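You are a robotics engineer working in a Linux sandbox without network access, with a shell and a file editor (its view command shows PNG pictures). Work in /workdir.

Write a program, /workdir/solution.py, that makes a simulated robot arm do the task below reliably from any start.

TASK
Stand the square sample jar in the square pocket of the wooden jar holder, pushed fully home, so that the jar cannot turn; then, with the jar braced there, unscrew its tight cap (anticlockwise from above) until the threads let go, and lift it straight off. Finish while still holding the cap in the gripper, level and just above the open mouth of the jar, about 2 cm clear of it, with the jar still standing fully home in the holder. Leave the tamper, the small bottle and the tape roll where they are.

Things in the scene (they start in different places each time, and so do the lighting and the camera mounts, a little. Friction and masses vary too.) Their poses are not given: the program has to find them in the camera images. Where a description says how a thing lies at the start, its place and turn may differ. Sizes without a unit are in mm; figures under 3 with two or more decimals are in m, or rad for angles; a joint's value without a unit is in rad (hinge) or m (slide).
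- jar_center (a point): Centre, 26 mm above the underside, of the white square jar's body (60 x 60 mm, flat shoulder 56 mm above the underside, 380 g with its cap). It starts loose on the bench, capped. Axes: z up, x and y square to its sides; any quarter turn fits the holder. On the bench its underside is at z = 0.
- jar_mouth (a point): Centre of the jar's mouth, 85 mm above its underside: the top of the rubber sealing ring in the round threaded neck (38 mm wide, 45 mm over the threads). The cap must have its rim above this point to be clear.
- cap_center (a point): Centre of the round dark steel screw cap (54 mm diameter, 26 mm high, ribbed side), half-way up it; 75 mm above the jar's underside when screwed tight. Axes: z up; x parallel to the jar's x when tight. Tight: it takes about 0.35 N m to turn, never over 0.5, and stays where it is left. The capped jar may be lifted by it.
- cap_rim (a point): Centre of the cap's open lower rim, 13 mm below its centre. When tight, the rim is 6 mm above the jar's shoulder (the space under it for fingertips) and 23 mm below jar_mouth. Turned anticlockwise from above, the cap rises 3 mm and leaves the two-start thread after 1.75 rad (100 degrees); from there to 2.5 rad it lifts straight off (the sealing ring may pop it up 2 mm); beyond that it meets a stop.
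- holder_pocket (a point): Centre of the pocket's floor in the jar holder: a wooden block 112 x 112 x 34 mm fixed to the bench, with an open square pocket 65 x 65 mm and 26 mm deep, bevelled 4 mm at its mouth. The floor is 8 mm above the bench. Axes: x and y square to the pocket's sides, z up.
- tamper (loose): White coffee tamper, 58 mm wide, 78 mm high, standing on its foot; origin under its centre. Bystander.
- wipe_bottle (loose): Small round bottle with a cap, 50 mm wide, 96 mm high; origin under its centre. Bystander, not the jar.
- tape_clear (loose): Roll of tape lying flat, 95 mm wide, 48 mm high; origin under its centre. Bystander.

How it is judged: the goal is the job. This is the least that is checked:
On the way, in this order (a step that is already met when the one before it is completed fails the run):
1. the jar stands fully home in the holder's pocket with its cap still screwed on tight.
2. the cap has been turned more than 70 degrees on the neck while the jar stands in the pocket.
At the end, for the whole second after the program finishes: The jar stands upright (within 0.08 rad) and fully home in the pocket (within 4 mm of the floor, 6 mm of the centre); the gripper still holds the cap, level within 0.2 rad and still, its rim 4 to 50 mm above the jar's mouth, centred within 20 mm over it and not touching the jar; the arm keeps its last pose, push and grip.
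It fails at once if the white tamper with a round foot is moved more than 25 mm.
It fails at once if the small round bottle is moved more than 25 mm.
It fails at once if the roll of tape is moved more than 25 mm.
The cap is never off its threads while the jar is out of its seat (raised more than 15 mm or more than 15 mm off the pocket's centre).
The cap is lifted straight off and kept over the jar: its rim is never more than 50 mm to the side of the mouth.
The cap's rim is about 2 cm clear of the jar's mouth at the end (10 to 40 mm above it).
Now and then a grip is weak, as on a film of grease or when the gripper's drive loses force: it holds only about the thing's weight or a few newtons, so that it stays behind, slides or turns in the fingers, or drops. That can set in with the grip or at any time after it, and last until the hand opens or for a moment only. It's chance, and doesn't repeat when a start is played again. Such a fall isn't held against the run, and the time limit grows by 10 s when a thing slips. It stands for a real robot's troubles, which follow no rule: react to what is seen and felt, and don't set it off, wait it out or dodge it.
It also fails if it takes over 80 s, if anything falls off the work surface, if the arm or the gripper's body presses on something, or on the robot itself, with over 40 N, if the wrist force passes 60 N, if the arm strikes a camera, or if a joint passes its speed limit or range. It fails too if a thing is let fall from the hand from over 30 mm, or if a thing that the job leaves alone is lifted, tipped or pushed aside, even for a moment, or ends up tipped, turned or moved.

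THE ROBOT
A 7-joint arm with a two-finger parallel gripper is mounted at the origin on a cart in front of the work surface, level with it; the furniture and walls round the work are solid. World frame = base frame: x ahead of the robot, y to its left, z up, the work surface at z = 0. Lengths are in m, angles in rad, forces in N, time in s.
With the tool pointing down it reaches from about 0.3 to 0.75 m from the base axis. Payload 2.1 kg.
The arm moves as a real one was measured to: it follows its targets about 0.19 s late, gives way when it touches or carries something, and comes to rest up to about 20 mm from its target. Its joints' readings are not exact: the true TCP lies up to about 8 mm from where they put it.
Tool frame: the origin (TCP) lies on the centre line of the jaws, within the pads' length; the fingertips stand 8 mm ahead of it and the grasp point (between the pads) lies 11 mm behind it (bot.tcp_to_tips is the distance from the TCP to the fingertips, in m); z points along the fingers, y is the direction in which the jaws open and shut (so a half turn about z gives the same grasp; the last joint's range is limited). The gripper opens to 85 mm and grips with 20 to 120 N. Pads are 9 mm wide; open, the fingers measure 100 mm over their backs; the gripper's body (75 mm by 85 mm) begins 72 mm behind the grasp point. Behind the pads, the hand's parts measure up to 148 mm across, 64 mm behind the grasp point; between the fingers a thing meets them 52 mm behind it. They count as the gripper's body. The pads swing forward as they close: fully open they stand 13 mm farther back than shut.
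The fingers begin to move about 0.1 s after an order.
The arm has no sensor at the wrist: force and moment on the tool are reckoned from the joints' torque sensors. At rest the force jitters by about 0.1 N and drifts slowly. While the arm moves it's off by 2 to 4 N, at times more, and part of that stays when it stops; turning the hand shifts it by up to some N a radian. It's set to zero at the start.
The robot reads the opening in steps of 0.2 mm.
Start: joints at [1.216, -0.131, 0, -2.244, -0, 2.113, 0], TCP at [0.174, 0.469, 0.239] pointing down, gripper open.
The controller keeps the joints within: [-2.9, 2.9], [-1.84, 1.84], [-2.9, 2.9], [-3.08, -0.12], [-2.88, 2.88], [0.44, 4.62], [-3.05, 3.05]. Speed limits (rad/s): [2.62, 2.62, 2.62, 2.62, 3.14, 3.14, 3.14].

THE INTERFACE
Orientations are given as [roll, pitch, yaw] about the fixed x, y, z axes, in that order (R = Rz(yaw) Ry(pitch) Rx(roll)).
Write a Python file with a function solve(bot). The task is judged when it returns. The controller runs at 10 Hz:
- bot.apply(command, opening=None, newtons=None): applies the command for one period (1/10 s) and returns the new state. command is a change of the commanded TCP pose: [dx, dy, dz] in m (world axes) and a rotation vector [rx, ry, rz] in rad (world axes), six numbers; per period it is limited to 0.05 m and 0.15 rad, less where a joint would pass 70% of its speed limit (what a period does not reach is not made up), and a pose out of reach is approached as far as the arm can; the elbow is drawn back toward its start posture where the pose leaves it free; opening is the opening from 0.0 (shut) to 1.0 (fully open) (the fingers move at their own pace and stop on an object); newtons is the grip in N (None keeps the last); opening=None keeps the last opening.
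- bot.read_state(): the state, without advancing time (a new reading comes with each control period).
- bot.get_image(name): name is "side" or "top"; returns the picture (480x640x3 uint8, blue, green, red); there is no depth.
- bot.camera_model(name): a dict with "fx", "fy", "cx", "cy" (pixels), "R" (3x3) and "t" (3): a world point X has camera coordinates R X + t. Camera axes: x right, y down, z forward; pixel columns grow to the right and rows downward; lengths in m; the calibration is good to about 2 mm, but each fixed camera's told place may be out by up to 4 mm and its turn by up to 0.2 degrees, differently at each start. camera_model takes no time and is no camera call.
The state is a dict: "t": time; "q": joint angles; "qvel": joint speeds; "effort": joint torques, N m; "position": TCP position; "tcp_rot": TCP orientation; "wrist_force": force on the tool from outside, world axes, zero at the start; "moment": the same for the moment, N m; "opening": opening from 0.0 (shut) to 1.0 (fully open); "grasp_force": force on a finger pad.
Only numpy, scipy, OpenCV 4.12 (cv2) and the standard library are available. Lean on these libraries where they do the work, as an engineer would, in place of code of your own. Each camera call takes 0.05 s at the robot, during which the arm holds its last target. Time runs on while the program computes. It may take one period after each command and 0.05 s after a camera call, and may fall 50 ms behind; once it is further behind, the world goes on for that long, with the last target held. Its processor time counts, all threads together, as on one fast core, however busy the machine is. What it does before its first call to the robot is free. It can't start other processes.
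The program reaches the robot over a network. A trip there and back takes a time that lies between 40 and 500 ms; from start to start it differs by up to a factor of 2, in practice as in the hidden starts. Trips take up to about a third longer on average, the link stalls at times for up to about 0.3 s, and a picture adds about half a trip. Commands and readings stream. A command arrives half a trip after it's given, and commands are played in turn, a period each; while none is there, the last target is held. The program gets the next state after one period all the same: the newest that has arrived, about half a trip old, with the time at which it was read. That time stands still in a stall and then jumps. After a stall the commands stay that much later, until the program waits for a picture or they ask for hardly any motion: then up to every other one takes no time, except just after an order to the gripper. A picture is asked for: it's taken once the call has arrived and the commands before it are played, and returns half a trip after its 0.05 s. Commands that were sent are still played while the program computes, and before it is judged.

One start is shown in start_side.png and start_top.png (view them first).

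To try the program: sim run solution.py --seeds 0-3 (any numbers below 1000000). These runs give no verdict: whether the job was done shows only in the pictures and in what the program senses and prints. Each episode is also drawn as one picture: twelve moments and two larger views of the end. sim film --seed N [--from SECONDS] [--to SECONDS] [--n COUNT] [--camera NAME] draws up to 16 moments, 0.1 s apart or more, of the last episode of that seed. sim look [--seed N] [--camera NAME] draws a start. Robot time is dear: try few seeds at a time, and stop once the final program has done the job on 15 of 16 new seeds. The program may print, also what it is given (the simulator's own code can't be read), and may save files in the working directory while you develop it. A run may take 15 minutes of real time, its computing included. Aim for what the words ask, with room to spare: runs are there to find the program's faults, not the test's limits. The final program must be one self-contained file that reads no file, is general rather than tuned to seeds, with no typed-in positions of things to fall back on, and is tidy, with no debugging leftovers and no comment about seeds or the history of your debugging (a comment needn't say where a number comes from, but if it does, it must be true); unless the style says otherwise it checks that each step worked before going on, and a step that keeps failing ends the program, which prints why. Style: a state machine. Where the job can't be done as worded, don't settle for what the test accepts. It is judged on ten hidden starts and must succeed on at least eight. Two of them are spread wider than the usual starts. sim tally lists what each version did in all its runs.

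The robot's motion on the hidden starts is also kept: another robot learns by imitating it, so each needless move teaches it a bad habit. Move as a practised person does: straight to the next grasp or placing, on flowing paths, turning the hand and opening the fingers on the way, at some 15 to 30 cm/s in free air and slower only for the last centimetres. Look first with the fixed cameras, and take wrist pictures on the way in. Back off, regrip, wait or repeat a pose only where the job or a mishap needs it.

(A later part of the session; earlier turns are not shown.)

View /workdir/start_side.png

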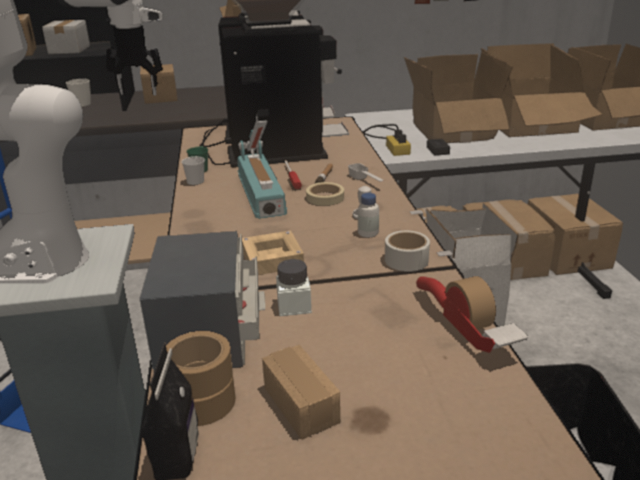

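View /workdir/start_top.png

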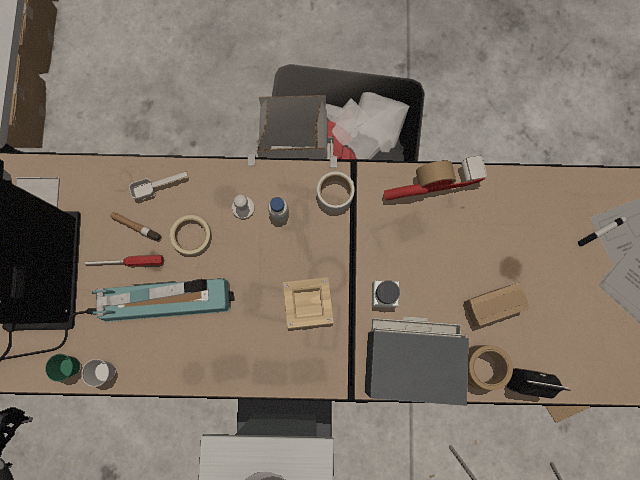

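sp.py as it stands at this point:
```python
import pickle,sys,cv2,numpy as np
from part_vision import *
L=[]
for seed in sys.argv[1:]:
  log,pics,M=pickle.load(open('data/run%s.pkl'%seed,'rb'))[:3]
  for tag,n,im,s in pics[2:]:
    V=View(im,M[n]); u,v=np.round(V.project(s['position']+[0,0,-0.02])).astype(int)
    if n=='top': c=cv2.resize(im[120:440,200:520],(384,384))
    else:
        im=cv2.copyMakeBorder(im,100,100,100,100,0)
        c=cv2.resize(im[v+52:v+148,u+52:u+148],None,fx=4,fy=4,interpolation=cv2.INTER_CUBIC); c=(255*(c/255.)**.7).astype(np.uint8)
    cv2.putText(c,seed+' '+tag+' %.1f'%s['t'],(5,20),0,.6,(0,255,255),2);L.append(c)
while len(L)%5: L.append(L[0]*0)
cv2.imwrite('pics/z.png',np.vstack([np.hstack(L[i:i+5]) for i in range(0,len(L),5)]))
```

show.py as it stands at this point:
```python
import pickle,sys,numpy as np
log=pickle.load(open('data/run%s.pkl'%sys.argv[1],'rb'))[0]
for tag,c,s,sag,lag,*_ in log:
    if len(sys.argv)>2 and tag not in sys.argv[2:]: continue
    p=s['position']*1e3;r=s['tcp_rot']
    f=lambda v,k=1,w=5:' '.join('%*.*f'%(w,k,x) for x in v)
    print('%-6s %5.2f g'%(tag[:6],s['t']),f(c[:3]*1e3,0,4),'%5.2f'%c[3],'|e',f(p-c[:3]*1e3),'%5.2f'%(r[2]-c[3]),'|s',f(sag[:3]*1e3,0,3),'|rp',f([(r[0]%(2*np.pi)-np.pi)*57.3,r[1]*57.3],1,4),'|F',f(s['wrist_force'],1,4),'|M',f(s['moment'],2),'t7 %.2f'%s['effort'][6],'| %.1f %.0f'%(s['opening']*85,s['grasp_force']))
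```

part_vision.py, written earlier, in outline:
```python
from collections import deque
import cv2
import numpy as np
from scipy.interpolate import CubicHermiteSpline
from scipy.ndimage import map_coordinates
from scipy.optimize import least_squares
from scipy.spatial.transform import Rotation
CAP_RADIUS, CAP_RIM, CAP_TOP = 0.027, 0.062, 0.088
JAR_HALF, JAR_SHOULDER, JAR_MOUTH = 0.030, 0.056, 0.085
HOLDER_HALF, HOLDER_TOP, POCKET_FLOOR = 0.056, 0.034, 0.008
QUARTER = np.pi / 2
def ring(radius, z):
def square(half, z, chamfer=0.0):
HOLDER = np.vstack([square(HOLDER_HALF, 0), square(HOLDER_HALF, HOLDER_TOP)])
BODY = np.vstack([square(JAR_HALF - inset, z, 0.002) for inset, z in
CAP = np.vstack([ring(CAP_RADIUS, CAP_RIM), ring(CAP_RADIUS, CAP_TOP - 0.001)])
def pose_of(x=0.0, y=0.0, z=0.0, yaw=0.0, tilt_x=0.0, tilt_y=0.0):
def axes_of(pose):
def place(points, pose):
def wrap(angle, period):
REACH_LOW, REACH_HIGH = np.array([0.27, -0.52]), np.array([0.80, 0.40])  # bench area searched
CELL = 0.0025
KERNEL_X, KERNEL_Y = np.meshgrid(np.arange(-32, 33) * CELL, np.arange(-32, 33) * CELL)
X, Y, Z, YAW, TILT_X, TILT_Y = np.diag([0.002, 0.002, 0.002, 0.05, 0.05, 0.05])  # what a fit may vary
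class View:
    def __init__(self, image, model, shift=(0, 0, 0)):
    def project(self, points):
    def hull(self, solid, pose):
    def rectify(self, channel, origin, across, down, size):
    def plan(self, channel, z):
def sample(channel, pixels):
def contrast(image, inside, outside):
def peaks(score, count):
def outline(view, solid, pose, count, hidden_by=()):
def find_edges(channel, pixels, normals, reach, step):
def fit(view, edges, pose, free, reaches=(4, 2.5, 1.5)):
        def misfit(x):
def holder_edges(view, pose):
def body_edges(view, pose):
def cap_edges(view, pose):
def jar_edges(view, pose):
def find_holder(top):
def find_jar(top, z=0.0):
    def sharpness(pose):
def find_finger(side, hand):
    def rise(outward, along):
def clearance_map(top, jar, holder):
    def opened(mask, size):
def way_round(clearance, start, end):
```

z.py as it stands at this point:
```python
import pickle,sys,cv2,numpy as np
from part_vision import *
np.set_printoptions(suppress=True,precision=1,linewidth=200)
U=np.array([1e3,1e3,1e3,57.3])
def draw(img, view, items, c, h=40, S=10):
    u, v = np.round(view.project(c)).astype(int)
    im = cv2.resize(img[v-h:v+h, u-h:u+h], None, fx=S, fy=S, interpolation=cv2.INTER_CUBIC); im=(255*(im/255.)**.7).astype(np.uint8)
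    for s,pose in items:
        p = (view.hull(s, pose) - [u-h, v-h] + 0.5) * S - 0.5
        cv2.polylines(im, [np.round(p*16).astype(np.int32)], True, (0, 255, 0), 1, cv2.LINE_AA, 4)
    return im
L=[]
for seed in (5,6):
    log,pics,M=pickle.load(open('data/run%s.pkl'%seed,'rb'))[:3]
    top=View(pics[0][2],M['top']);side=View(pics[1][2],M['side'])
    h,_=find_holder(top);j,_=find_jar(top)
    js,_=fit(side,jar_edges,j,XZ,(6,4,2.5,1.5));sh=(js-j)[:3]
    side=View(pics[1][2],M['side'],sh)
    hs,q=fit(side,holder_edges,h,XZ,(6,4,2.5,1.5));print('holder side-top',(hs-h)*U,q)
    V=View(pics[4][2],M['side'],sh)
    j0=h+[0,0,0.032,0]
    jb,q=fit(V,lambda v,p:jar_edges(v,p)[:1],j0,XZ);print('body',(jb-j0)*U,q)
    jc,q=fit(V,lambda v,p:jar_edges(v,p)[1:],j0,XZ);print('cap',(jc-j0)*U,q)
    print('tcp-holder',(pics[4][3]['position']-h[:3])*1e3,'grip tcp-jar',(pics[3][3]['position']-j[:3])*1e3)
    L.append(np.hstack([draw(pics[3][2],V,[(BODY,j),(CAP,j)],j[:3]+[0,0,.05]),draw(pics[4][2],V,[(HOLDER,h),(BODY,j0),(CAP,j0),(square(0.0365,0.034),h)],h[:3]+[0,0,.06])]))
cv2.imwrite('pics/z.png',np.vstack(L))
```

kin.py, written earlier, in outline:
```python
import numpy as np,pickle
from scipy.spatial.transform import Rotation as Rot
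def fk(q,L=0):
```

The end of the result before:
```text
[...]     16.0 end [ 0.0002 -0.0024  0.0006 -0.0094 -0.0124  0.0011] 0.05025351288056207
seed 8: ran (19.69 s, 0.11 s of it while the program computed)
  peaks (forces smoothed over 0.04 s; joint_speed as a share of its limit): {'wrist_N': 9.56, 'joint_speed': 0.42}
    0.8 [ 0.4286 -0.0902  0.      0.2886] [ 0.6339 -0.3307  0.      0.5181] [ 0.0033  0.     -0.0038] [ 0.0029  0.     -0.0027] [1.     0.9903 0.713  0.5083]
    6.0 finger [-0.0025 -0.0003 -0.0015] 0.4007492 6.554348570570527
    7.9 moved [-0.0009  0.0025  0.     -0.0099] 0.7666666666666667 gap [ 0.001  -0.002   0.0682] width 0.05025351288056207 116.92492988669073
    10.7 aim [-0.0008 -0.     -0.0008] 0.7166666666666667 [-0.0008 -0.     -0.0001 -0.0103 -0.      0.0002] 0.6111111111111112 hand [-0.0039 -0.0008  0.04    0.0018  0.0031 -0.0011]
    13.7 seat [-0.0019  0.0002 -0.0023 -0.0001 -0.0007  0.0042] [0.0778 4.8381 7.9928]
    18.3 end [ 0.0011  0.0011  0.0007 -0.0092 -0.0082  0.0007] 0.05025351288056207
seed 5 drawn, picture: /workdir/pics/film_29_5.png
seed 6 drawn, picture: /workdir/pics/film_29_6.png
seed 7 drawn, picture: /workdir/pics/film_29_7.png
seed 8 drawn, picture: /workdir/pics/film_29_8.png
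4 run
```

```bash
cd /workdir; python3 sp.py 5 6 7 8; python3 show.py 6 | tail -n +44
```

View /workdir/pics/z.png

```text
grip    5.61 g  606 -280  102 -0.19 |e   1.5   2.4   1.0 -0.01 |s   0   1  -0 |rp  0.2  0.2 |F -1.4 -3.3  1.4 |M -0.61  0.34  0.29 t7 0.06 | 85.1 0
grip    5.72 g  605 -279   97 -0.19 |e   1.8   2.3   6.2 -0.01 |s  -0   2  -1 |rp  0.2  0.2 |F -1.1 -3.1  1.5 |M -0.59  0.32  0.28 t7 0.08 | 85.1 0
grip    5.82 g  605 -279   91 -0.19 |e   2.2   2.6  11.6 -0.00 |s  -1   3  -1 |rp  0.2  0.1 |F -1.6 -3.2  1.3 |M -0.60  0.34  0.25 t7 0.17 | 85.1 0
grip    5.92 g  605 -279   85 -0.19 |e   1.9   2.7  16.7 -0.00 |s  -1   4  -1 |rp  0.3  0.2 |F -0.7 -3.3  1.3 |M -0.57  0.22  0.35 t7 0.35 | 85.1 0
grip    6.02 g  605 -279   79 -0.19 |e   1.3   2.2  20.6  0.00 |s  -3   6  -1 |rp  0.2  0.2 |F -0.8 -2.6  0.9 |M -0.37  0.14  0.22 t7 0.25 | 85.1 0
grip    6.11 g  605 -279   75 -0.19 |e   0.8   1.2  20.9  0.00 |s  -4   6  -3 |rp  0.2  0.2 |F -0.6 -2.0  1.6 |M -0.39  0.18  0.21 t7 0.31 | 85.1 0
grip    6.22 g  605 -279   73 -0.19 |e   0.7   0.0  15.3  0.01 |s  -3   5  -4 |rp  0.1  0.1 |F  1.1 -1.9  1.4 |M -0.41 -0.06  0.42 t7 0.52 | 85.1 0
grip    6.32 g  605 -279   73 -0.19 |e   1.0  -0.9   8.3  0.01 |s  -2   3  -4 |rp -0.0  0.1 |F  1.1 -1.4  1.2 |M -0.33 -0.00  0.29 t7 0.54 | 85.1 0
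grip    6.42 g  605 -279   73 -0.19 |e   1.2  -1.4   2.3  0.01 |s   0   2  -4 |rp -0.1  0.1 |F -0.7 -3.2  0.2 |M -0.49  0.11  0.34 t7 0.67 | 85.1 0
grip    6.52 g  605 -279   73 -0.19 |e   1.5  -1.3  -1.3  0.01 |s   2   1  -4 |rp -0.0  0.1 |F -1.0 -3.2 -0.4 |M -0.43  0.14  0.27 t7 0.79 | 85.1 0
grip    6.62 g  605 -279   73 -0.19 |e   1.7  -0.8  -2.4  0.01 |s   3   1  -4 |rp  0.1  0.1 |F -0.4 -3.1 -0.2 |M -0.39 -0.00  0.36 t7 0.81 | 85.1 0
grip    6.72 g  605 -279   73 -0.19 |e   1.8  -0.5  -2.9  0.01 |s   3   2  -4 |rp  0.1  0.1 |F -0.4 -3.2 -0.4 |M -0.38 -0.05  0.38 t7 0.84 | 85.1 0
grip    6.82 g  605 -279   73 -0.19 |e   1.6  -0.4  -3.4  0.01 |s   3   2  -4 |rp  0.1  0.2 |F -0.2 -2.9 -0.6 |M -0.31 -0.07  0.33 t7 0.84 | 85.1 0
grip    6.91 g  605 -279   73 -0.19 |e   1.0  -0.2  -3.9  0.01 |s   1   3  -4 |rp  0.1  0.2 |F -0.1 -3.0 -0.7 |M -0.33 -0.10  0.37 t7 0.79 | 85.1 0
grip    7.02 g  605 -279   73 -0.19 |e  -0.2   0.0  -3.3  0.01 |s  -1   4  -3 |rp  0.1  0.2 |F -0.2 -2.6 -0.4 |M -0.32 -0.06  0.34 t7 0.81 | 85.1 0
grip    7.12 g  605 -279   73 -0.19 |e  -0.9  -0.0  -2.0  0.01 |s  -1   4  -3 |rp  0.0  0.2 |F -0.6 -2.7 -0.6 |M -0.32 -0.03  0.32 t7 0.71 | 85.1 0
grip    7.22 g  605 -279   73 -0.19 |e  -0.8  -0.3  -0.6  0.01 |s  -1   4  -3 |rp -0.0  0.1 |F -0.6 -3.4  0.0 |M -0.47  0.03  0.39 t7 0.83 | 85.1 0
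grip    7.32 g  605 -279   73 -0.19 |e  -0.5  -0.4  -0.2  0.01 |s  -1   4  -3 |rp -0.0  0.1 |F -0.6 -2.9  0.3 |M -0.42  0.04  0.34 t7 0.74 | 85.1 0
grip    7.42 g  605 -279   73 -0.19 |e  -0.4  -0.3  -0.5  0.00 |s  -1   4  -3 |rp -0.0  0.0 |F -0.2 -3.2 -0.0 |M -0.46 -0.01  0.40 t7 0.79 | 84.4 0
grip    7.51 g  605 -279   73 -0.19 |e  -0.2  -0.1  -0.7  0.00 |s  -1   4  -3 |rp  0.0  0.0 |F -0.4 -3.4  0.0 |M -0.50  0.04  0.41 t7 0.87 | 71.6 0
grip    7.62 g  605 -279   73 -0.19 |e   0.0  -1.6  -0.3  0.00 |s  -1   4  -3 |rp -0.2 -0.1 |F -0.4 -4.4  1.7 |M -0.84  0.09  0.35 t7 0.81 | 55.5 1
carry   8.06 g  605 -279   74 -0.19 |e   0.6  -1.0  -0.2  0.00 |s  -1   4  -3 |rp -0.1 -0.2 |F  0.5 -2.4  2.0 |M -0.49 -0.04  0.34 t7 0.84 | 49.8 115
carry   8.16 g  605 -279   79 -0.19 |e   0.5  -0.8  -5.2  0.00 |s  -1   4  -3 |rp -0.1 -0.2 |F  0.3 -2.3  2.2 |M -0.51 -0.02  0.33 t7 0.71 | 49.8 115
carry   8.25 g  606 -279   90 -0.19 |e   0.4  -0.9 -15.3  0.00 |s  -1   4  -3 |rp -0.1 -0.2 |F  0.6 -2.5  1.2 |M -0.51 -0.09  0.35 t7 0.78 | 49.8 115
carry   8.36 g  606 -277  103 -0.19 |e   0.1  -3.3 -28.8  0.01 |s  -1   4  -3 |rp -0.2 -0.2 |F  0.5 -2.6 -1.4 |M -0.53 -0.12  0.33 t7 0.79 | 49.8 115
carry   8.46 g  606 -269  116 -0.21 |e  -0.3 -11.5 -41.1  0.03 |s  -1   4  -3 |rp -0.2 -0.2 |F -0.2 -2.2 -4.3 |M -0.28  0.02  0.28 t7 0.59 | 49.8 115
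carry   8.56 g  607 -253  124 -0.24 |e  -0.4 -27.1 -46.6  0.06 |s  -1   4  -3 |rp -0.1 -0.2 |F  0.2 -2.0 -4.7 |M -0.33  0.04  0.29 t7 0.75 | 49.8 115
carry   8.66 g  608 -231  127 -0.29 |e  -0.2 -48.5 -42.1  0.11 |s  -1   4  -3 |rp -0.1 -0.1 |F -0.0 -1.9 -5.2 |M -0.19 -0.05  0.16 t7 0.67 | 49.8 115
carry   8.76 g  610 -206  128 -0.34 |e   0.2 -70.0 -30.4  0.15 |s   0   4  -3 |rp  0.0 -0.2 |F  0.5 -3.6 -4.0 |M -0.55 -0.10  0.44 t7 0.97 | 49.8 115
carry   8.86 g  611 -182  128 -0.40 |e   1.1 -86.4 -16.5  0.18 |s   0   4  -3 |rp  0.2 -0.3 |F -0.3 -5.9 -3.4 |M -0.83  0.02  0.59 t7 1.15 | 49.8 115
carry   8.96 g  612 -159  128 -0.45 |e   3.1 -94.1  -5.3  0.19 |s   0   5  -3 |rp  0.3 -0.5 |F  0.1 -4.0 -3.2 |M -0.51 -0.08  0.32 t7 0.95 | 49.8 115
carry   9.04 g  613 -140  128 -0.49 |e   3.7 -94.6  -0.4  0.19 |s   0   5  -3 |rp  0.3 -0.5 |F  1.2 -3.9 -3.6 |M -0.48 -0.29  0.45 t7 0.95 | 49.8 115
carry   9.15 g  614 -126  128 -0.52 |e   2.6 -78.8   1.5  0.17 |s   0   5  -3 |rp  0.3  0.1 |F -0.5 -4.6 -3.3 |M -0.71  0.08  0.66 t7 1.11 | 49.8 115
carry   9.26 g  614 -116  126 -0.54 |e   2.2 -58.1   1.9  0.14 |s   0   5  -3 |rp  0.1  0.4 |F  1.5 -5.1 -3.6 |M -0.78 -0.18  1.05 t7 1.48 | 49.8 115
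carry   9.36 g  615 -112  124 -0.55 |e   3.1 -39.2   3.1  0.10 |s   0   5  -3 |rp  0.0  0.2 |F  0.9 -4.8 -4.6 |M -0.65 -0.22  0.96 t7 1.40 | 49.8 115
carry   9.46 g  615 -111  121 -0.55 |e   3.3 -22.2   4.6  0.07 |s   0   5  -3 |rp -0.0  0.1 |F  0.4 -4.9 -4.7 |M -0.67 -0.23  1.03 t7 1.39 | 49.8 115
carry   9.55 g  615 -110  119 -0.56 |e   2.9 -10.6   5.6  0.04 |s   0   5  -3 |rp -0.0  0.1 |F  1.4 -3.6 -2.3 |M -0.64  0.01  0.90 t7 1.27 | 49.8 115
carry   9.65 g  615 -110  118 -0.56 |e   2.2  -3.4   5.0  0.02 |s   0   5  -3 |rp  0.0  0.1 |F  1.7 -3.7 -3.2 |M -0.58 -0.20  0.91 t7 1.28 | 49.8 115
carry   9.76 g  615 -110  118 -0.56 |e   1.4  -1.1   3.0  0.01 |s   0   5  -3 |rp  0.1  0.1 |F  1.3 -4.2 -3.5 |M -0.62 -0.15  0.85 t7 1.26 | 49.8 115
insert 10.18 g  615 -111  113 -0.56 |e  -1.3  -0.8   4.0  0.01 |s   1   4  -3 |rp  0.1  0.1 |F  0.2 -2.5 -3.4 |M -0.40  0.02  0.45 t7 0.89 | 49.8 115
insert 10.28 g  615 -111  108 -0.56 |e  -1.2  -0.8   9.0  0.01 |s   1   4  -3 |rp  0.1  0.0 |F  0.5 -2.6 -3.5 |M -0.41 -0.01  0.46 t7 0.86 | 49.8 115
insert 10.38 g  615 -111  108 -0.56 |e  -1.2  -0.8   9.0  0.01 |s   1   4  -3 |rp  0.1  0.0 |F  0.1 -2.8 -3.5 |M -0.41  0.02  0.47 t7 0.88 | 49.8 115
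insert 10.48 g  615 -111  107 -0.56 |e  -1.2  -0.9   9.3  0.00 |s   0   4  -3 |rp  0.1 -0.0 |F  0.5 -2.4 -2.8 |M -0.39  0.03  0.42 t7 0.97 | 49.8 115
insert 10.58 g  615 -111  107 -0.56 |e  -1.6  -1.0   6.9  0.00 |s   0   4  -3 |rp  0.1 -0.1 |F -0.2 -2.7 -2.5 |M -0.45  0.19  0.44 t7 0.95 | 49.8 115
insert 10.68 g  615 -111  107 -0.56 |e  -1.8  -1.2   3.2  0.00 |s   0   4  -3 |rp  0.0 -0.1 |F -1.6 -2.9 -2.6 |M -0.48  0.47  0.36 t7 0.83 | 49.8 115
insert 10.78 g  615 -111  107 -0.56 |e  -1.3  -1.4   0.3  0.00 |s   0   3  -3 |rp -0.0 -0.1 |F -1.8 -3.2  1.9 |M -0.60  0.60  0.40 t7 0.81 | 49.8 115
insert 10.88 g  615 -111  102 -0.56 |e  -1.1  -1.5   5.3  0.00 |s   0   3  -3 |rp -0.0 -0.2 |F -2.3 -2.9  1.2 |M -0.50  0.78  0.38 t7 0.86 | 49.8 115
insert 10.98 g  615 -111   97 -0.56 |e  -1.0  -1.4  10.0  0.00 |s   0   3  -3 |rp -0.1 -0.2 |F -2.8 -3.0  0.7 |M -0.54  0.81  0.39 t7 0.83 | 49.8 115
insert 11.08 g  615 -111   97 -0.56 |e  -0.9  -1.3  10.1  0.00 |s   0   3  -3 |rp -0.1 -0.2 |F -2.4 -3.3 -0.1 |M -0.58  0.73  0.42 t7 0.87 | 49.8 115
insert 11.18 g  615 -111   97 -0.56 |e  -0.9  -0.9   9.1  0.00 |s   0   3  -3 |rp -0.1 -0.2 |F -1.4 -3.6 -2.3 |M -0.57  0.40  0.49 t7 1.00 | 49.8 115
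insert 11.28 g  615 -111   96 -0.56 |e  -0.7  -0.5   6.6  0.00 |s   0   3  -3 |rp -0.1 -0.1 |F -0.4 -3.7 -1.9 |M -0.63  0.29  0.61 t7 1.01 | 49.8 115
insert 11.38 g  615 -111   93 -0.56 |e  -0.8  -0.3   5.6  0.00 |s   0   3  -3 |rp -0.1 -0.1 |F -0.8 -3.9 -2.8 |M -0.63  0.32  0.61 t7 1.00 | 49.8 115
insert 11.47 g  615 -111   88 -0.56 |e  -0.8  -0.3   7.9  0.00 |s   0   3  -3 |rp -0.1 -0.0 |F -0.4 -3.6 -2.4 |M -0.62  0.28  0.59 t7 0.99 | 49.8 115
insert 11.58 g  615 -111   83 -0.56 |e  -0.8  -0.3  11.6  0.00 |s   0   3  -3 |rp -0.1  0.0 |F  0.1 -4.0 -2.7 |M -0.63  0.17  0.66 t7 1.04 | 49.8 115
insert 11.68 g  615 -111   80 -0.56 |e  -0.7  -0.5  13.9  0.00 |s   0   3  -3 |rp -0.1 -0.0 |F  0.0 -4.2 -2.2 |M -0.69  0.23  0.72 t7 1.16 | 49.8 115
insert 11.78 g  615 -111   80 -0.56 |e  -0.5  -0.5  11.9  0.00 |s   0   3  -3 |rp -0.1 -0.1 |F  0.5 -3.9 -1.7 |M -0.64  0.15  0.67 t7 1.10 | 49.8 115
insert 11.88 g  615 -111   80 -0.56 |e  -1.3  -0.5   6.6  0.00 |s   0   3  -3 |rp -0.1 -0.0 |F  0.4 -4.4 -2.1 |M -0.71 -0.15  0.74 t7 1.15 | 49.8 115
insert 11.97 g  615 -111   80 -0.56 |e  -1.5  -0.4   0.1  0.00 |s   0   3  -3 |rp -0.2 -0.0 |F -3.5 -2.7 11.5 |M -0.26  0.90  0.52 t7 0.95 | 49.8 116
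insert 12.07 g  615 -111   80 -0.56 |e  -1.1  -0.5   0.2  0.00 |s   0   3  -3 |rp -0.2 -0.1 |F -5.1 -3.1 12.7 |M -0.33  1.29  0.55 t7 1.01 | 49.8 117
insert 12.18 g  615 -111   80 -0.56 |e  -1.1  -0.5   0.4 -0.00 |s   0   3  -3 |rp -0.2 -0.1 |F -3.0 -3.7 11.7 |M -0.44  0.65  0.60 t7 1.07 | 49.8 116
insert 12.22 g  615 -111   80 -0.56 |e  -1.1  -0.5   0.4 -0.00 |s   0   3  -3 |rp -0.2 -0.1 |F -2.8 -3.7 11.6 |M -0.46  0.59  0.60 t7 1.06 | 49.8 116
unscre 12.38 g  615 -111   80 -0.54 |e  -1.1  -0.5   0.4 -0.01 |s   0   3  -3 |rp -0.2 -0.1 |F -3.0 -4.0 11.8 |M -0.49  0.63  0.62 t7 1.05 | 49.8 116
unscre 12.48 g  615 -111   80 -0.50 |e  -1.1  -0.5   0.4 -0.05 |s   0   3  -3 |rp -0.2 -0.1 |F -2.9 -3.9 11.9 |M -0.49  0.66  0.62 t7 1.05 | 49.8 116
unscre 12.57 g  615 -111   80 -0.41 |e  -1.1  -0.5   0.3 -0.14 |s   0   3  -3 |rp -0.2 -0.1 |F -2.9 -3.9 11.9 |M -0.49  0.62  0.63 t7 1.06 | 49.8 116
unscre 12.68 g  615 -111   80 -0.30 |e  -1.0  -0.5   0.3 -0.26 |s   0   3  -3 |rp -0.2 -0.1 |F -2.7 -4.0 11.8 |M -0.48  0.54  0.63 t7 0.63 | 49.8 116
unscre 12.78 g  615 -111   80 -0.17 |e  -0.8  -0.5   0.3 -0.38 |s   0   3  -3 |rp -0.4 -0.2 |F -1.8 -4.7 11.4 |M -0.61  0.33  0.64 t7 -0.18 | 49.8 116
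unscre 12.88 g  615 -111   80 -0.04 |e  -0.2  -0.4   0.8 -0.46 |s   0   3  -3 |rp -0.4 -0.3 |F -1.7 -2.8  9.8 |M -0.25  0.14  0.26 t7 -0.43 | 49.8 116
unscre 12.98 g  615 -111   80  0.09 |e   0.2  -0.3   1.2 -0.50 |s   0   3  -3 |rp -0.4 -0.3 |F -0.4 -2.8  8.2 |M -0.25  0.01  0.33 t7 -0.29 | 49.8 116
unscre 13.08 g  615 -111   80  0.22 |e   0.4  -0.4   1.5 -0.51 |s   0   3  -3 |rp -0.3 -0.3 |F -0.6 -4.1  5.2 |M -0.27 -0.05  0.45 t7 -0.09 | 49.8 116
unscre 13.18 g  615 -111   80  0.35 |e   0.5  -0.5   1.7 -0.52 |s   0   3  -3 |rp -0.3 -0.3 |F  1.0 -2.7  4.8 |M -0.18 -0.27  0.42 t7 -0.07 | 49.8 116
unscre 13.28 g  615 -111   80  0.48 |e   0.7  -0.6   1.9 -0.52 |s   0   3  -3 |rp -0.3 -0.3 |F  0.9 -4.3  5.3 |M -0.61 -0.11  0.52 t7 0.00 | 49.8 116
unscre 13.38 g  615 -111   80  0.61 |e   0.8  -0.6   2.1 -0.52 |s   0   3  -3 |rp -0.3 -0.3 |F  0.7 -2.9  4.0 |M -0.33 -0.17  0.28 t7 -0.23 | 49.8 116
unscre 13.47 g  615 -111   80  0.74 |e   0.9  -0.6   2.2 -0.53 |s   0   3  -3 |rp -0.4 -0.2 |F  0.2 -2.3  3.8 |M -0.18 -0.15  0.15 t7 -0.36 | 49.8 116
unscre 13.58 g  614 -111   80  0.87 |e   0.9  -0.7   2.4 -0.52 |s   0   3  -3 |rp -0.4 -0.2 |F -0.0 -3.9  5.5 |M -0.64  0.06  0.16 t7 -0.37 | 49.8 116
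unscre 13.68 g  614 -111   80  1.00 |e   0.9  -0.8   2.6 -0.54 |s   0   3  -3 |rp -0.5 -0.2 |F  0.2 -3.0  6.4 |M -0.60  0.10  0.07 t7 -0.42 | 49.8 116
unscre 13.78 g  614 -111   80  1.13 |e   0.8  -0.9   2.7 -0.53 |s   0   3  -3 |rp -0.5 -0.1 |F -0.3 -1.6  5.9 |M -0.32  0.13 -0.06 t7 -0.59 | 49.8 116
unscre 13.88 g  614 -111   80  1.26 |e   0.7  -0.9   2.9 -0.53 |s   0   3  -3 |rp -0.5 -0.0 |F -0.0 -2.0  5.2 |M -0.33  0.08 -0.11 t7 -0.61 | 49.8 116
unscre 13.97 g  614 -111   80  1.39 |e   0.6  -1.0   3.0 -0.54 |s   0   3  -3 |rp -0.6  0.0 |F -0.2 -1.3  3.6 |M -0.09  0.04 -0.17 t7 -0.68 | 49.8 116
unscre 14.08 g  614 -111   80  1.52 |e   0.5  -1.2   3.2 -0.52 |s   0   3  -3 |rp -0.6  0.1 |F -0.0 -0.2  3.0 |M  0.09  0.01 -0.16 t7 -0.66 | 49.8 116
unscre 14.18 g  614 -111   80  1.61 |e   0.4  -1.2   3.4 -0.49 |s   0   3  -3 |rp -0.6  0.2 |F  0.8  0.0  2.5 |M -0.00 -0.19 -0.11 t7 -0.66 | 49.8 116
unscre 14.28 g  614 -111   80  1.67 |e   0.3  -1.6   3.6 -0.42 |s   0   3  -3 |rp -0.6  0.3 |F  1.4  0.1  2.2 |M -0.06 -0.39 -0.04 t7 -0.56 | 49.8 116
unscre 14.38 g  614 -111   80  1.69 |e   0.4  -1.8   4.0 -0.31 |s   0   3  -3 |rp -0.6  0.4 |F  2.3  0.5  2.4 |M -0.02 -0.70  0.02 t7 -0.38 | 49.8 116
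unscre 14.48 g  614 -111   80  1.69 |e   0.6  -1.5   4.1 -0.20 |s   0   3  -3 |rp -0.6  0.4 |F  0.6 -0.1  2.9 |M -0.25 -0.54 -0.26 t7 -0.59 | 49.8 115
lift_o 14.57 g  614 -111   80  1.69 |e   0.6  -1.5   4.0 -0.13 |s   0   3  -3 |rp -0.6  0.5 |F -0.3 -0.5  3.0 |M -0.28 -0.46 -0.33 t7 -0.66 | 49.8 115
lift_o 14.68 g  614 -111   80  1.69 |e   0.6  -1.5   4.0 -0.07 |s   0   3  -3 |rp -0.5  0.5 |F  0.7 -0.9  3.6 |M -0.41 -0.68 -0.27 t7 -0.59 | 49.8 115
lift_o 14.78 g  614 -111   81  1.69 |e   0.6  -1.5   3.5 -0.05 |s   0   3  -3 |rp -0.5  0.5 |F  0.7 -0.9  3.6 |M -0.45 -0.72 -0.28 t7 -0.67 | 49.8 115
lift_o 14.88 g  614 -111   83  1.69 |e   0.6  -1.5   1.5 -0.04 |s   0   3  -3 |rp -0.5  0.5 |F  0.6 -0.7  4.4 |M -0.44 -0.77 -0.25 t7 -0.69 | 49.8 115
lift_o 14.98 g  614 -111   87  1.69 |e   0.5  -1.4  -2.5 -0.03 |s   0   3  -3 |rp -0.5  0.5 |F  0.5 -0.2  4.3 |M -0.26 -0.74 -0.24 t7 -0.72 | 49.8 115
lift_o 15.08 g  614 -111   92  1.69 |e   0.5  -1.2  -8.1 -0.03 |s   0   3  -3 |rp -0.5  0.6 |F  0.7 -0.3  4.8 |M -0.27 -0.75 -0.24 t7 -0.68 | 49.8 116
lift_o 15.18 g  614 -112   98  1.69 |e   0.6  -1.1 -13.8 -0.03 |s   0   3  -3 |rp -0.5  0.8 |F -0.5  0.2  3.1 |M -0.12 -0.41 -0.24 t7 -0.72 | 49.8 115
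lift_o 15.28 g  614 -112  104  1.69 |e   0.8  -0.9 -18.9 -0.03 |s   0   3  -3 |rp -0.5  1.0 |F -1.4  0.5  1.3 |M -0.05 -0.09 -0.21 t7 -0.66 | 49.8 115
lift_o 15.38 g  614 -112  110  1.69 |e   0.8  -1.1 -23.2 -0.02 |s   0   3  -3 |rp -0.3  1.0 |F -0.7  0.9  0.6 |M  0.03 -0.26 -0.07 t7 -0.56 | 49.8 115
lift_o 15.48 g  615 -112  116  1.69 |e   1.0  -1.3 -25.4 -0.02 |s   0   3  -3 |rp -0.1  1.0 |F -1.6  0.6 -0.6 |M  0.02  0.10 -0.09 t7 -0.60 | 49.8 115
lift_o 15.58 g  615 -112  121  1.69 |e   1.5  -2.2 -24.6 -0.02 |s   0   3  -3 |rp  0.0  1.0 |F -2.3  0.2 -0.8 |M -0.02  0.29 -0.23 t7 -0.73 | 49.8 115
lift_o 15.68 g  615 -113  123  1.69 |e   1.8  -3.3 -20.9 -0.02 |s   0   3  -3 |rp  0.1  1.0 |F -1.4  1.1 -0.3 |M  0.09  0.15  0.02 t7 -0.42 | 49.8 115
lift_o 15.78 g  615 -113  124  1.69 |e   1.8  -4.0 -15.3 -0.02 |s   0   3  -3 |rp  0.1  1.1 |F -1.3  2.3 -1.8 |M  0.43  0.34  0.24 t7 -0.17 | 49.8 115
lift_o 15.88 g  615 -113  124  1.69 |e   1.9  -4.2  -9.8 -0.02 |s   0   3  -3 |rp  0.1  1.1 |F -0.5  1.1 -1.6 |M  0.26  0.20  0.17 t7 -0.27 | 49.8 115
lift_o 15.98 g  615 -113  124  1.69 |e   1.8  -4.3  -4.5 -0.02 |s   1   2  -3 |rp  0.0  1.2 |F -0.8  0.2 -2.1 |M  0.16  0.35 -0.05 t7 -0.52 | 49.8 115
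lift_o 16.08 g  615 -113  124  1.69 |e   1.7  -4.2  -1.6 -0.02 |s   1   1  -3 |rp  0.0  1.2 |F -1.8  0.1 -1.5 |M  0.11  0.43 -0.16 t7 -0.57 | 49.8 115
lift_o 16.18 g  615 -113  124  1.69 |e   1.6  -4.0  -0.5 -0.02 |s   1   0  -3 |rp -0.0  1.2 |F -1.9 -0.0 -1.0 |M  0.02  0.35 -0.18 t7 -0.63 | 49.8 115
lift_o 16.28 g  615 -113  124  1.69 |e   1.5  -3.4  -0.5 -0.02 |s   1   0  -4 |rp  0.0  1.0 |F -2.0 -0.3 -1.3 |M -0.02  0.38 -0.24 t7 -0.67 | 49.8 115
```

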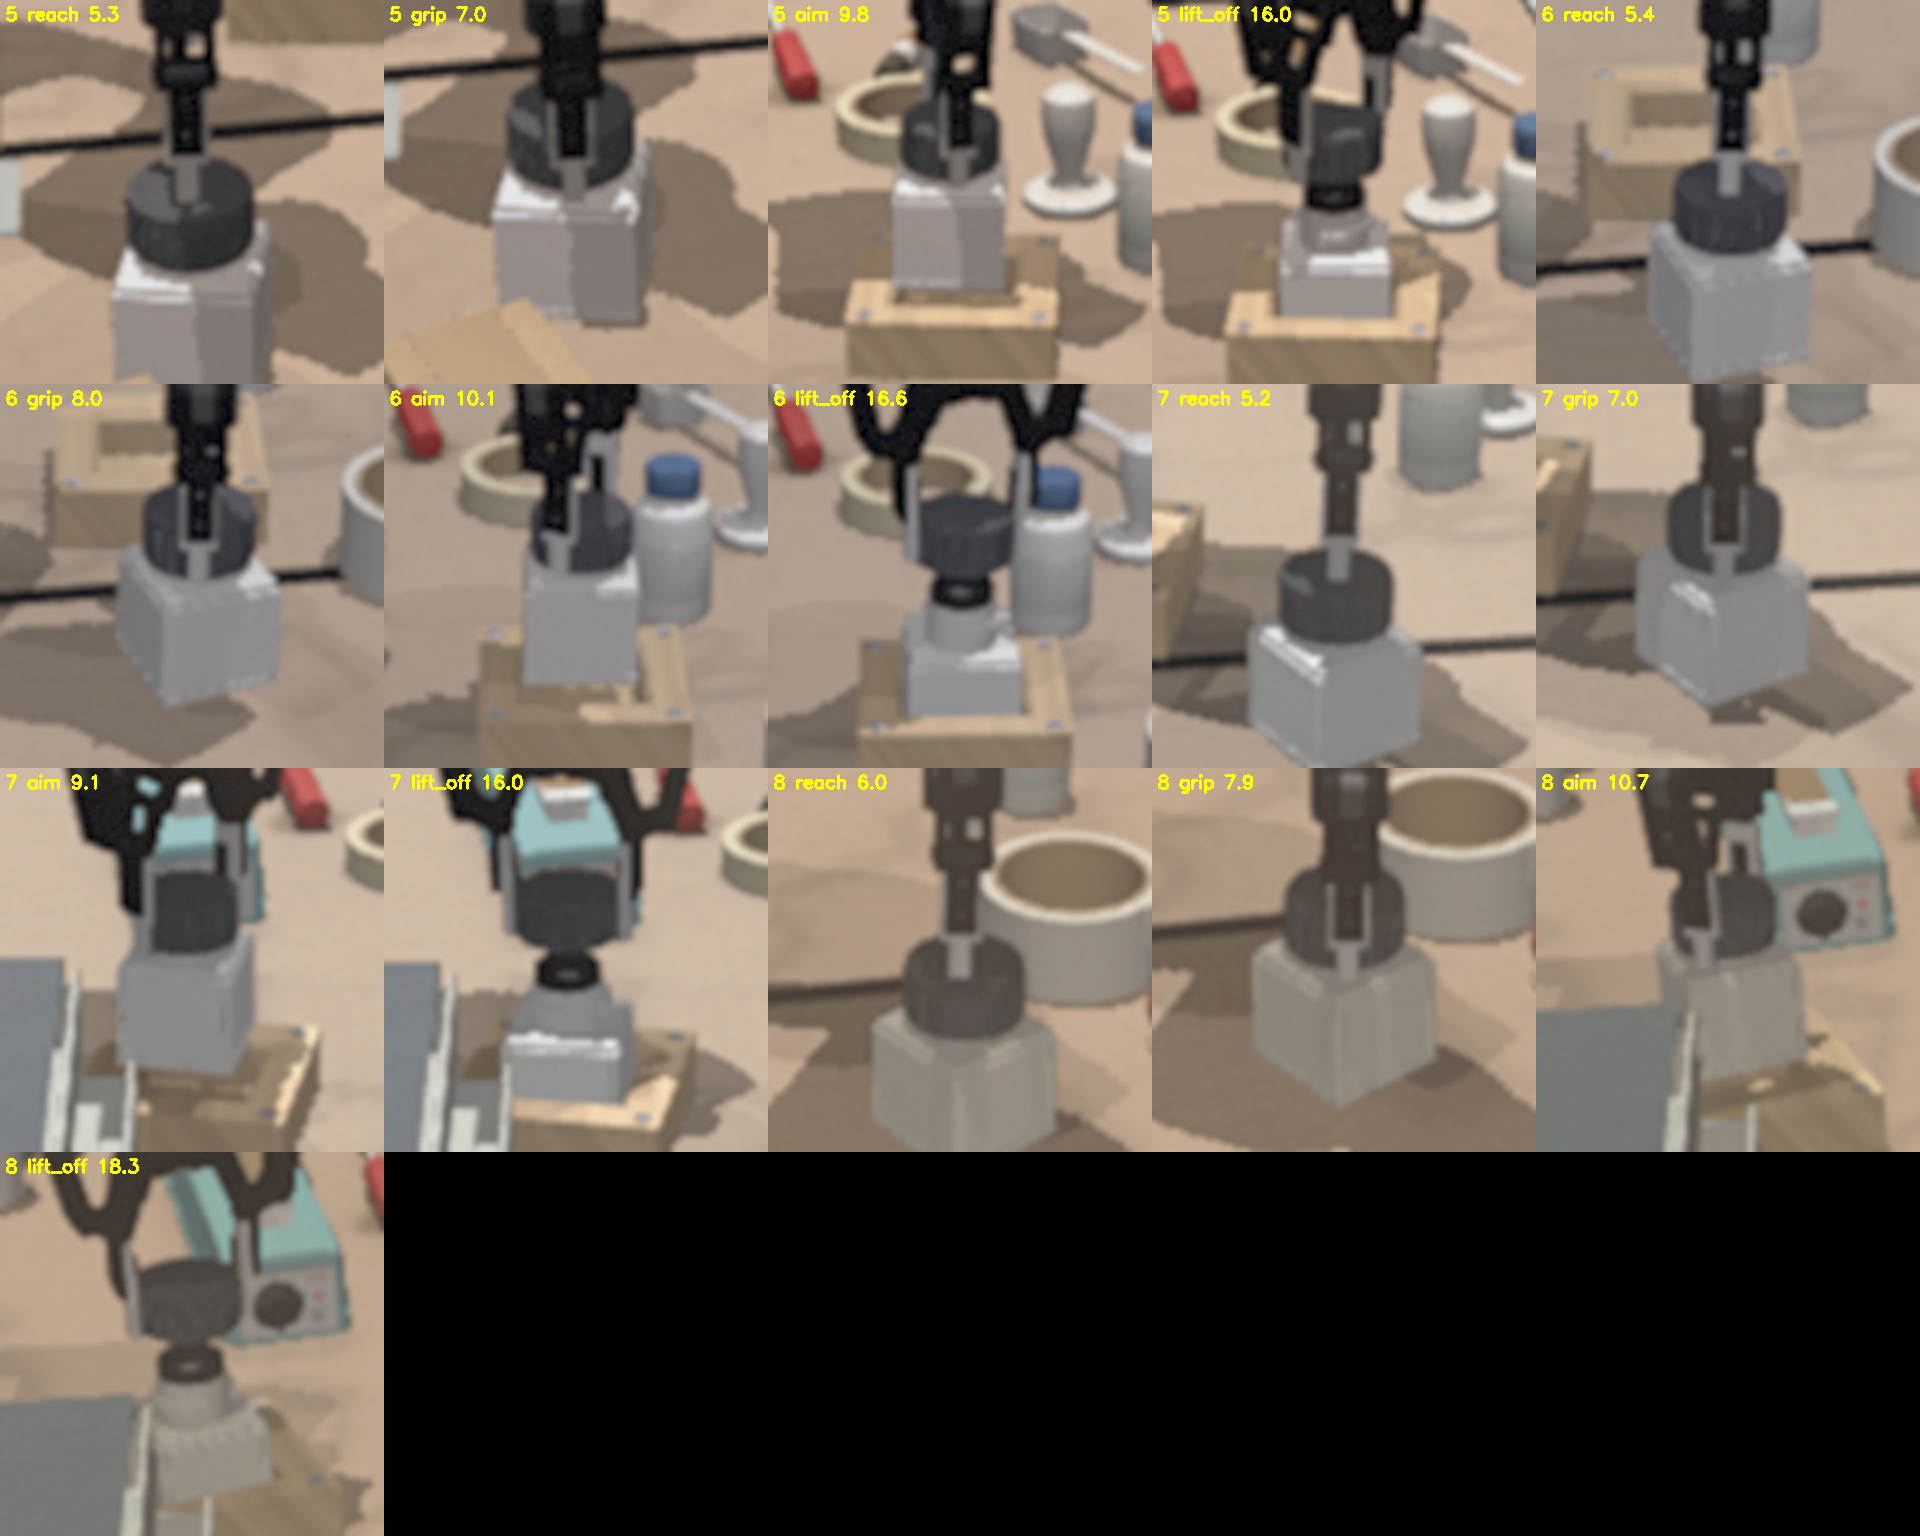

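```bash
cd /workdir; cat > z.py <<'E'
import pickle,sys,cv2,numpy as np
from part_vision import *
np.set_printoptions(suppress=True,precision=1,linewidth=200)
R=[]
for i in range(20):
    d=pickle.load(open(f'data/s{i}.pkl','rb'))
    top=View(d['top'],d['top_m']);side=View(d['side'],d['side_m'])
    h,q=find_holder(top); j,qj=find_jar(top)
    a,qa=fit(side,jar_edges,j,(X,Z),(6,4,2.5,1.5))
    b,qb=fit(side,body_edges,a,(X,Z));c,qc=fit(side,cap_edges,a,(X,Z));hs,qh=fit(side,holder_edges,h+a-j,(X,Z))
    tb,_=fit(top,body_edges,j,(X,Y,YAW));tc,_=fit(top,cap_edges,j,(X,Y))
    b2,_=fit(side,body_edges,b,(X,Z,YAW))
    R.append(np.r_[(b-a)[[0,2]],(c-a)[[0,2]],(hs-h-b+j)[[0,2]],(tb-tc)[:2],(b2-b)[3]*.0573]*1e3);print(i,R[-1],round(qb,2),round(qc,2),round(qh,2))
print(np.mean(R,0),np.std(R,0))
for seed in (5,6,7,8):
    log,pics,M=pickle.load(open('data/run%s.pkl'%seed,'rb'))[:3]
    L=[l for l in log if l[0]=='unscrew'];z0=L[0][2]['position'][2]
    print(seed,'rise',np.array([l[2]['position'][2]-z0 for l in L])*1e3)
    print('   Fz',np.array([l[2]['wrist_force'][2] for l in L]))
    print('   t7',np.array([l[2]['effort'][6] for l in L]))
    L=[l for l in log if l[0]=='lift_off'];print('  lift z',np.array([l[2]['position'][2]-z0 for l in L])*1e3);print('  Fz',np.array([l[2]['wrist_force'][2] for l in L]))
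    L=[l for l in log if l[0]=='carry'];print('  carry Fz',np.array([l[2]['wrist_force'][2] for l in L]))
    top=View(pics[0][2],M['top']);side=View(pics[1][2],M['side']);h,_=find_holder(top);j,_=find_jar(top)
    a,_=fit(side,jar_edges,j,(X,Z),(6,4,2.5,1.5))
    print('  body y at start, hover, grip',[ (fit(View(p[2],M['side'],(a-j)[:3]),body_edges,j,(X,Y,YAW))[0]-j)[[0,1,3]]*[1e3,1e3,57] for p in pics[1:4]])
E
python3 z.py
cat > id3.py <<'E'
from kin import *
import sys
np.set_printoptions(suppress=True,precision=2,linewidth=200)
Kq=np.diag([40,30,50,25,35,25,10.]);Kx=np.diag([400,400,400,15,15,15.]);Dq=np.diag([4,6,5,5,3,2,1.]);Dx=np.diag([37,37,37,2,2,2.])
def data(seed):
    log,pics=pickle.load(open(f'data/run{seed}.pkl','rb'))[:2]
    p=np.array(fk(np.array([1.216,-0.131,0,-2.244,0,2.113,0]),0.2904)[0]);R=Rot.from_matrix(fk(np.array([1.216,-0.131,0,-2.244,0,2.113,0]))[1])
    P=[];Q=[]
    for l in log:
        p=p+l[5][:3];R=Rot.from_rotvec(l[5][3:])*R;P.append(p);Q.append(R)
    return log,np.array(P),Q,pics
def rows(seed,lag):
    log,P,Q,pics=DATA[seed];t=np.array([l[2]['t'] for l in log]);out=[]
    for k in range(8,len(log)):
        tag,s=log[k][0],log[k][2]
        if tag not in('reach','grip','carry','insert') or abs(s['qvel']).max()>0.35: continue
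        if tag=='grip' and s['opening']<.99: continue
        if tag in('carry','insert') and (s['position'][2]<0.108 or s['wrist_force'][2]>-1): continue
        if tag=='reach' and k<30: continue
        tt=t[k]-lag*.1;kk=np.searchsorted(t,tt);f=np.clip(1-(t[kk]-tt)/0.1,0,1)
        p=P[kk-1]*(1-f)+P[kk]*f;R=Rot.from_rotvec(f*(Q[kk]*Q[kk-1].inv()).as_rotvec())*Q[kk-1]
        e=np.r_[p-s['position'],(R*Rot.from_euler('xyz',s['tcp_rot']).inv()).as_rotvec()]
        J=fk(s['q'],.2904)[2];Jk=fk(s['q'],.107)[2];C=J@np.linalg.inv(Kq+Jk.T@Kx@Jk);v=s['qvel']
        W=np.diag([1,1,1,.15,.15,.05])*1e3
        st=abs(v)<0.005
        if st.sum()>3: continue
        C=W@C;e=W@e
        N=np.eye(6)-C[:,st]@np.linalg.pinv(C[:,st]) if st.any() else np.eye(6)
        X=np.column_stack([C*np.sign(v)*~st,C[:,[1,3,5]],C@(Dq+Jk.T@Dx@Jk)@v,C@J[2]*(tag in('carry','insert'))])
        out.append((N@X,N@e))
    return np.vstack([o[0] for o in out]),np.concatenate([o[1] for o in out])
seeds=[int(a) for a in sys.argv[1:]];DATA={s:data(s) for s in seeds}
def solve(X,y):
    w=np.ones(len(y))
    for i in range(6):
        b=np.linalg.lstsq(X*w[:,None],y*w,rcond=None)[0];r=y-X@b;w=1/np.sqrt(1+(r/.7)**2)
    return b,np.mean(np.log1p((r/.7)**2)),r.std()
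A_=[]
for s in seeds:
    res=[(solve(*rows(s,lag))[1],lag) for lag in np.arange(1,4.6,.25)];lag=min(res)[1]
    X,y=rows(s,lag);A_.append((X,y));b,c,sd=solve(X,y)
    log,_,_,pics=DATA[s];t=np.array([l[2]['t'] for l in log])
    print(s,lag,b,round(sd,2),len(y)//6,'pic dt',np.array([p[3]['t']-max([0]+[x for x in list(t)+[q[3]['t'] for q in pics] if x<p[3]['t']]) for p in pics]),'lag est',np.array([l[4] for l in log[10:48:6]]))
print(solve(np.vstack([a[0] for a in A_]),np.concatenate([a[1] for a in A_])))
E
python3 id3.py 5 6 7 8
```

```text
0 [-0.1 -1.9 -0.   0.7 -0.4  3.3 -0.1  0.1  0.4] 0.95 0.81 0.61
1 [ 0.1 -0.3 -0.2  1.8 -0.9  2.9 -0.1  0.3  0.9] 0.77 0.81 0.88
2 [ 0.1 -2.3 -0.2  0.3 -2.8  3.  -0.4  0.9  0.1] 0.73 0.67 0.89
3 [-0.  -0.3  0.2  0.4  1.6 -0.2 -0.1 -0.3 -1.7] 0.95 0.6 0.64
4 [-0.3 -2.4  0.   0.7 -2.8  5.7 -0.2  0.1  0.5] 0.97 1.0 0.92
5 [-0.  -0.9 -0.1  0.5 -1.8  3.3 -0.1  0.3  1.2] 0.8 0.79 0.9
6 [-0.  -0.4 -0.   2.2  0.   1.6 -0.   0.1 -0.1] 0.93 0.71 0.78
7 [-0.  -0.1  0.   0.6 -0.9  1.7  0.1  0.1  0. ] 0.88 0.75 0.61
8 [ 0.5 -2.3  0.2  0.7 -0.9  3.3 -0.1  0.8 -0.5] 0.88 0.83 0.51
9 [-0.2 -0.9  0.2  0.8 -0.   2.4 -0.1  0.3 -0.2] 0.9 0.94 0.74
10 [-0.1 -0.1  0.2  0.6 -0.3  2.2 -0.3 -0.  -0.8] 0.95 0.69 0.56
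11 [ 0.1 -0.6 -0.2  3.5 -2.   3.1 -0.2  0.4  0.8] 0.88 0.88 0.94
12 [-0.1 -0.7  0.   0.4 -3.1  1.9  0.   0.4  1.1] 0.75 0.71 0.83
13 [-0.  -0.4  0.4  2.8 -1.1  2.   0.   0.1 -0.7] 0.9 0.6 0.68
14 [-0.  -1.6  0.1  0.6  0.1  2.9 -0.3 -0.4 -1.1] 0.86 0.81 0.88
15 [-0.  -0.5  0.4  1.2 -1.   1.1  0.1  0.1 -0.4] 0.95 0.81 0.63
16 [-0.  -0.4  0.   1.4 -0.5  2.3 -0.3  0.   0.2] 0.77 0.73 0.95
17 [-0.3 -1.9  0.   1.4 -1.   3.8 -0.2  0.4 -0.9] 0.87 0.62 0.92
18 [ 0.2 -1.  -0.1  0.9 -1.3  3.4 -0.2 -0.   0.8] 0.87 0.94 0.92
19 [ 0.1 -0.5 -0.   1.6 -1.6  3.3 -0.   0.2 -0.9] 0.82 0.77 0.94
[-0.  -1.   0.   1.2 -1.   2.7 -0.1  0.2 -0.1] [0.2 0.8 0.2 0.8 1.1 1.2 0.1 0.3 0.8]
5 rise [ 0.   0.  -0.   0.   0.1  0.7  1.   1.3  1.5  1.9  2.1  2.4  2.6  2.8  2.9  3.2  3.3  3.6  3.7  4.   4.1  4.1]
   Fz [11.1 11.1 10.9 11.2 10.5 10.   9.1  8.4  7.4  8.5  5.4  6.1  3.6  3.2  3.2  2.4  2.7  2.3  1.1  2.2  1.4  1.3]
   t7 [-0.1 -0.1 -0.4 -1.  -1.3 -1.1 -0.6 -0.6 -0.7 -0.3 -0.2 -0.4 -0.5 -0.3 -0.4 -0.2 -0.  -0.3 -0.4 -0.3 -0.3 -0. ]
  lift z [ 4.   4.   4.   4.   3.8  3.8  4.4  5.6  7.7 11.3 16.7 22.7 29.9 35.7 38.4 42.3 42.9 42.8]
  Fz [ 2.6  4.4  3.6  3.6  3.9  3.3  2.  -1.1 -1.6 -0.6  0.2  0.7 -0.9 -0.5 -0.5 -1.5 -1.5 -1.8]
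  carry Fz [ 0.5  0.6 -1.1 -3.9 -5.2 -6.3 -6.  -4.7 -3.5 -4.4 -2.9 -3.6 -4.3 -4.6 -4.7 -3.2 -2.7 -3.  -3.8 -4.1 -3.5 -2.1 -1.2 -1.4 -1.7]
  body y at start, hover, grip [array([-0.4, -1.3,  1.3]), array([ 0. , -1.3, -0. ]), array([0.5, 2.8, 1. ])]
6 rise [ 0.  -0.  -0.  -0.  -0.   0.5  0.9  1.3  1.5  1.7  1.9  2.1  2.3  2.4  2.6  2.8  2.9  3.2  3.4  3.6  3.9  4.1]
   Fz [11.8 11.9 11.9 11.8 11.4  9.8  8.2  5.2  4.8  5.3  4.   3.8  5.5  6.4  5.9  5.2  3.6  3.   2.5  2.2  2.4  2.9]
   t7 [ 1.   1.   1.1  0.6 -0.2 -0.4 -0.3 -0.1 -0.1  0.  -0.2 -0.4 -0.4 -0.4 -0.6 -0.6 -0.7 -0.7 -0.7 -0.6 -0.4 -0.6]
  lift z [ 4.   4.   4.   4.   4.   3.8  4.1  5.1  6.7 10.3 15.5 21.9 28.5 34.2 39.5 42.4 43.5 43.4]
  Fz [ 3.   3.6  3.6  4.4  4.3  4.8  3.1  1.3  0.6 -0.6 -0.8 -0.3 -1.8 -1.6 -2.1 -1.5 -1.  -1.3]
  carry Fz [ 2.   2.2  1.2 -1.4 -4.3 -4.7 -5.2 -4.  -3.4 -3.2 -3.6 -3.3 -3.6 -4.6 -4.7 -2.3 -3.2 -3.5]
  body y at start, hover, grip [array([-0.2, -0.6, -0.2]), array([-0.5, -1.4,  1.2]), array([0.8, 2.5, 1.9])]
7 rise [ 0.   0.  -0.1 -0.1 -0.1 -0.1 -0.1 -0.   0.1  0.3  0.5  0.5  0.5  0.5  0.6  0.7  0.7  0.8  0.9  1.   1.   1. ]
   Fz [ 9.9  9.9 10.  10.   9.9  9.7  9.8  9.3  9.1  9.5  9.5  9.2 10.3  8.7  8.8  8.3 10.   8.4  8.5  8.2  8.8  8. ]
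   t7 [ 0.3  0.3  0.3  0.3  0.2 -0.2 -0.9 -0.9 -0.8 -0.7 -0.8 -0.6 -0.6 -0.7 -0.6 -0.5 -0.6 -0.7 -0.6 -0.7 -0.6 -0.6]
  lift z [ 1.   1.   1.   1.1  1.1  1.   1.1  1.6  3.1  5.1  7.2 11.1 16.4 22.6 29.6 35.1 40.  43.1]
  Fz [ 7.   8.4  7.2  6.6  6.3  6.5  6.6  5.3  2.  -2.9 -3.5 -2.3 -1.8 -2.5 -1.9 -2.  -1.1 -1.6]
  carry Fz [ 2.4  2.4  2.1 -0.2 -2.  -3.  -2.8 -3.2 -2.3 -1.8 -4.  -4.2 -4.4 -3.6 -3.  -2.2 -2.9 -2.9]
  body y at start, hover, grip [array([-0. , -0.2,  0. ]), array([ 0.2, -2. ,  1.3]), array([0.8, 3.3, 2.5])]
8 rise [ 0.  -0.  -0.  -0.   0.   0.1  0.2  0.3  0.4  0.6  0.7  1.1  1.4  1.5  1.7  2.   2.1  2.   2.   2.   2.   2. ]
   Fz [9.3 9.3 9.4 9.2 8.9 8.  6.3 7.6 7.5 7.1 7.  5.9 5.9 7.  6.7 5.1 4.2 4.5 5.2 4.5 6.  4.1]
   t7 [ 0.1  0.1  0.1  0.1 -0.7 -1.1 -1.1 -1.  -1.1 -0.8 -0.8 -1.  -0.4 -0.9 -0.8 -0.8 -0.7 -0.8 -0.7 -0.5 -0.5 -0.4]
  lift z [ 2.   2.   2.   2.   2.   2.   2.2  3.2  4.5  5.9  8.8 14.1 20.3 26.2 32.4 38.3 41.3 41.3]
  Fz [ 3.3  4.2  4.9  4.8  4.7  4.9  4.3  2.3 -0.9 -2.1 -2.1 -1.8 -2.1 -2.4 -2.6 -2.  -2.  -2. ]
  carry Fz [ 0.1  0.1  0.2 -0.6 -2.8 -3.1 -3.9 -3.9 -2.7 -3.3 -4.6 -3.5 -4.  -3.8 -4.2 -5.6 -3.4 -3.9 -3.  -3.9 -4.6 -3.5 -3.3]
  body y at start, hover, grip [array([-0.2, -3.1, -0.4]), array([-0.6, -3.7, -0.7]), array([-0.9,  2.5, -0.6])]
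5 3.0 [ 0.33  1.69 -0.04  0.88  0.58  0.63  0.46 -2.48  1.09  0.    0.33  3.07] 0.83 20 pic dt [0.21 0.27 0.3  0.3  0.3  0.41] lag est [3.77 3.59 3.55 3.74 3.83 3.86 3.78]
6 3.5 [-0.77  1.19 -1.76  0.48 -0.45  0.34  0.33 -2.03  0.5   0.34  0.52  3.73] 0.91 23 pic dt [0.23 0.33 0.55 0.34 0.32 0.33] lag est [5.33 5.78 5.86 5.98 6.15 6.15 5.99]
7 3.25 [ 1.07  0.73  0.99  1.01  0.91  0.37  0.48 -1.53  0.96  0.37  0.4   2.18] 0.64 16 pic dt [0.23 0.33 0.34 0.34 0.35 0.55] lag est [3.96 3.77 3.85 3.97 4.05 4.02 4.02]
8 4.5 [ 0.25  0.59 -0.61  0.87  0.11  0.35  0.46 -1.7   1.17  0.35  0.49  2.4 ] 1.1 13 pic dt [0.37 0.44 0.65 0.47 0.49 0.67] lag est [4.56 4.63 6.19 6.48 6.6  6.59 6.55]
(array([ 0.67,  1.29,  0.3 ,  0.89,  0.6 ,  0.74,  0.51, -2.05,  0.9 , -0.04,  0.35,  3.28]), np.float64(0.38397001192647984), np.float64(1.0568835561203322))
```

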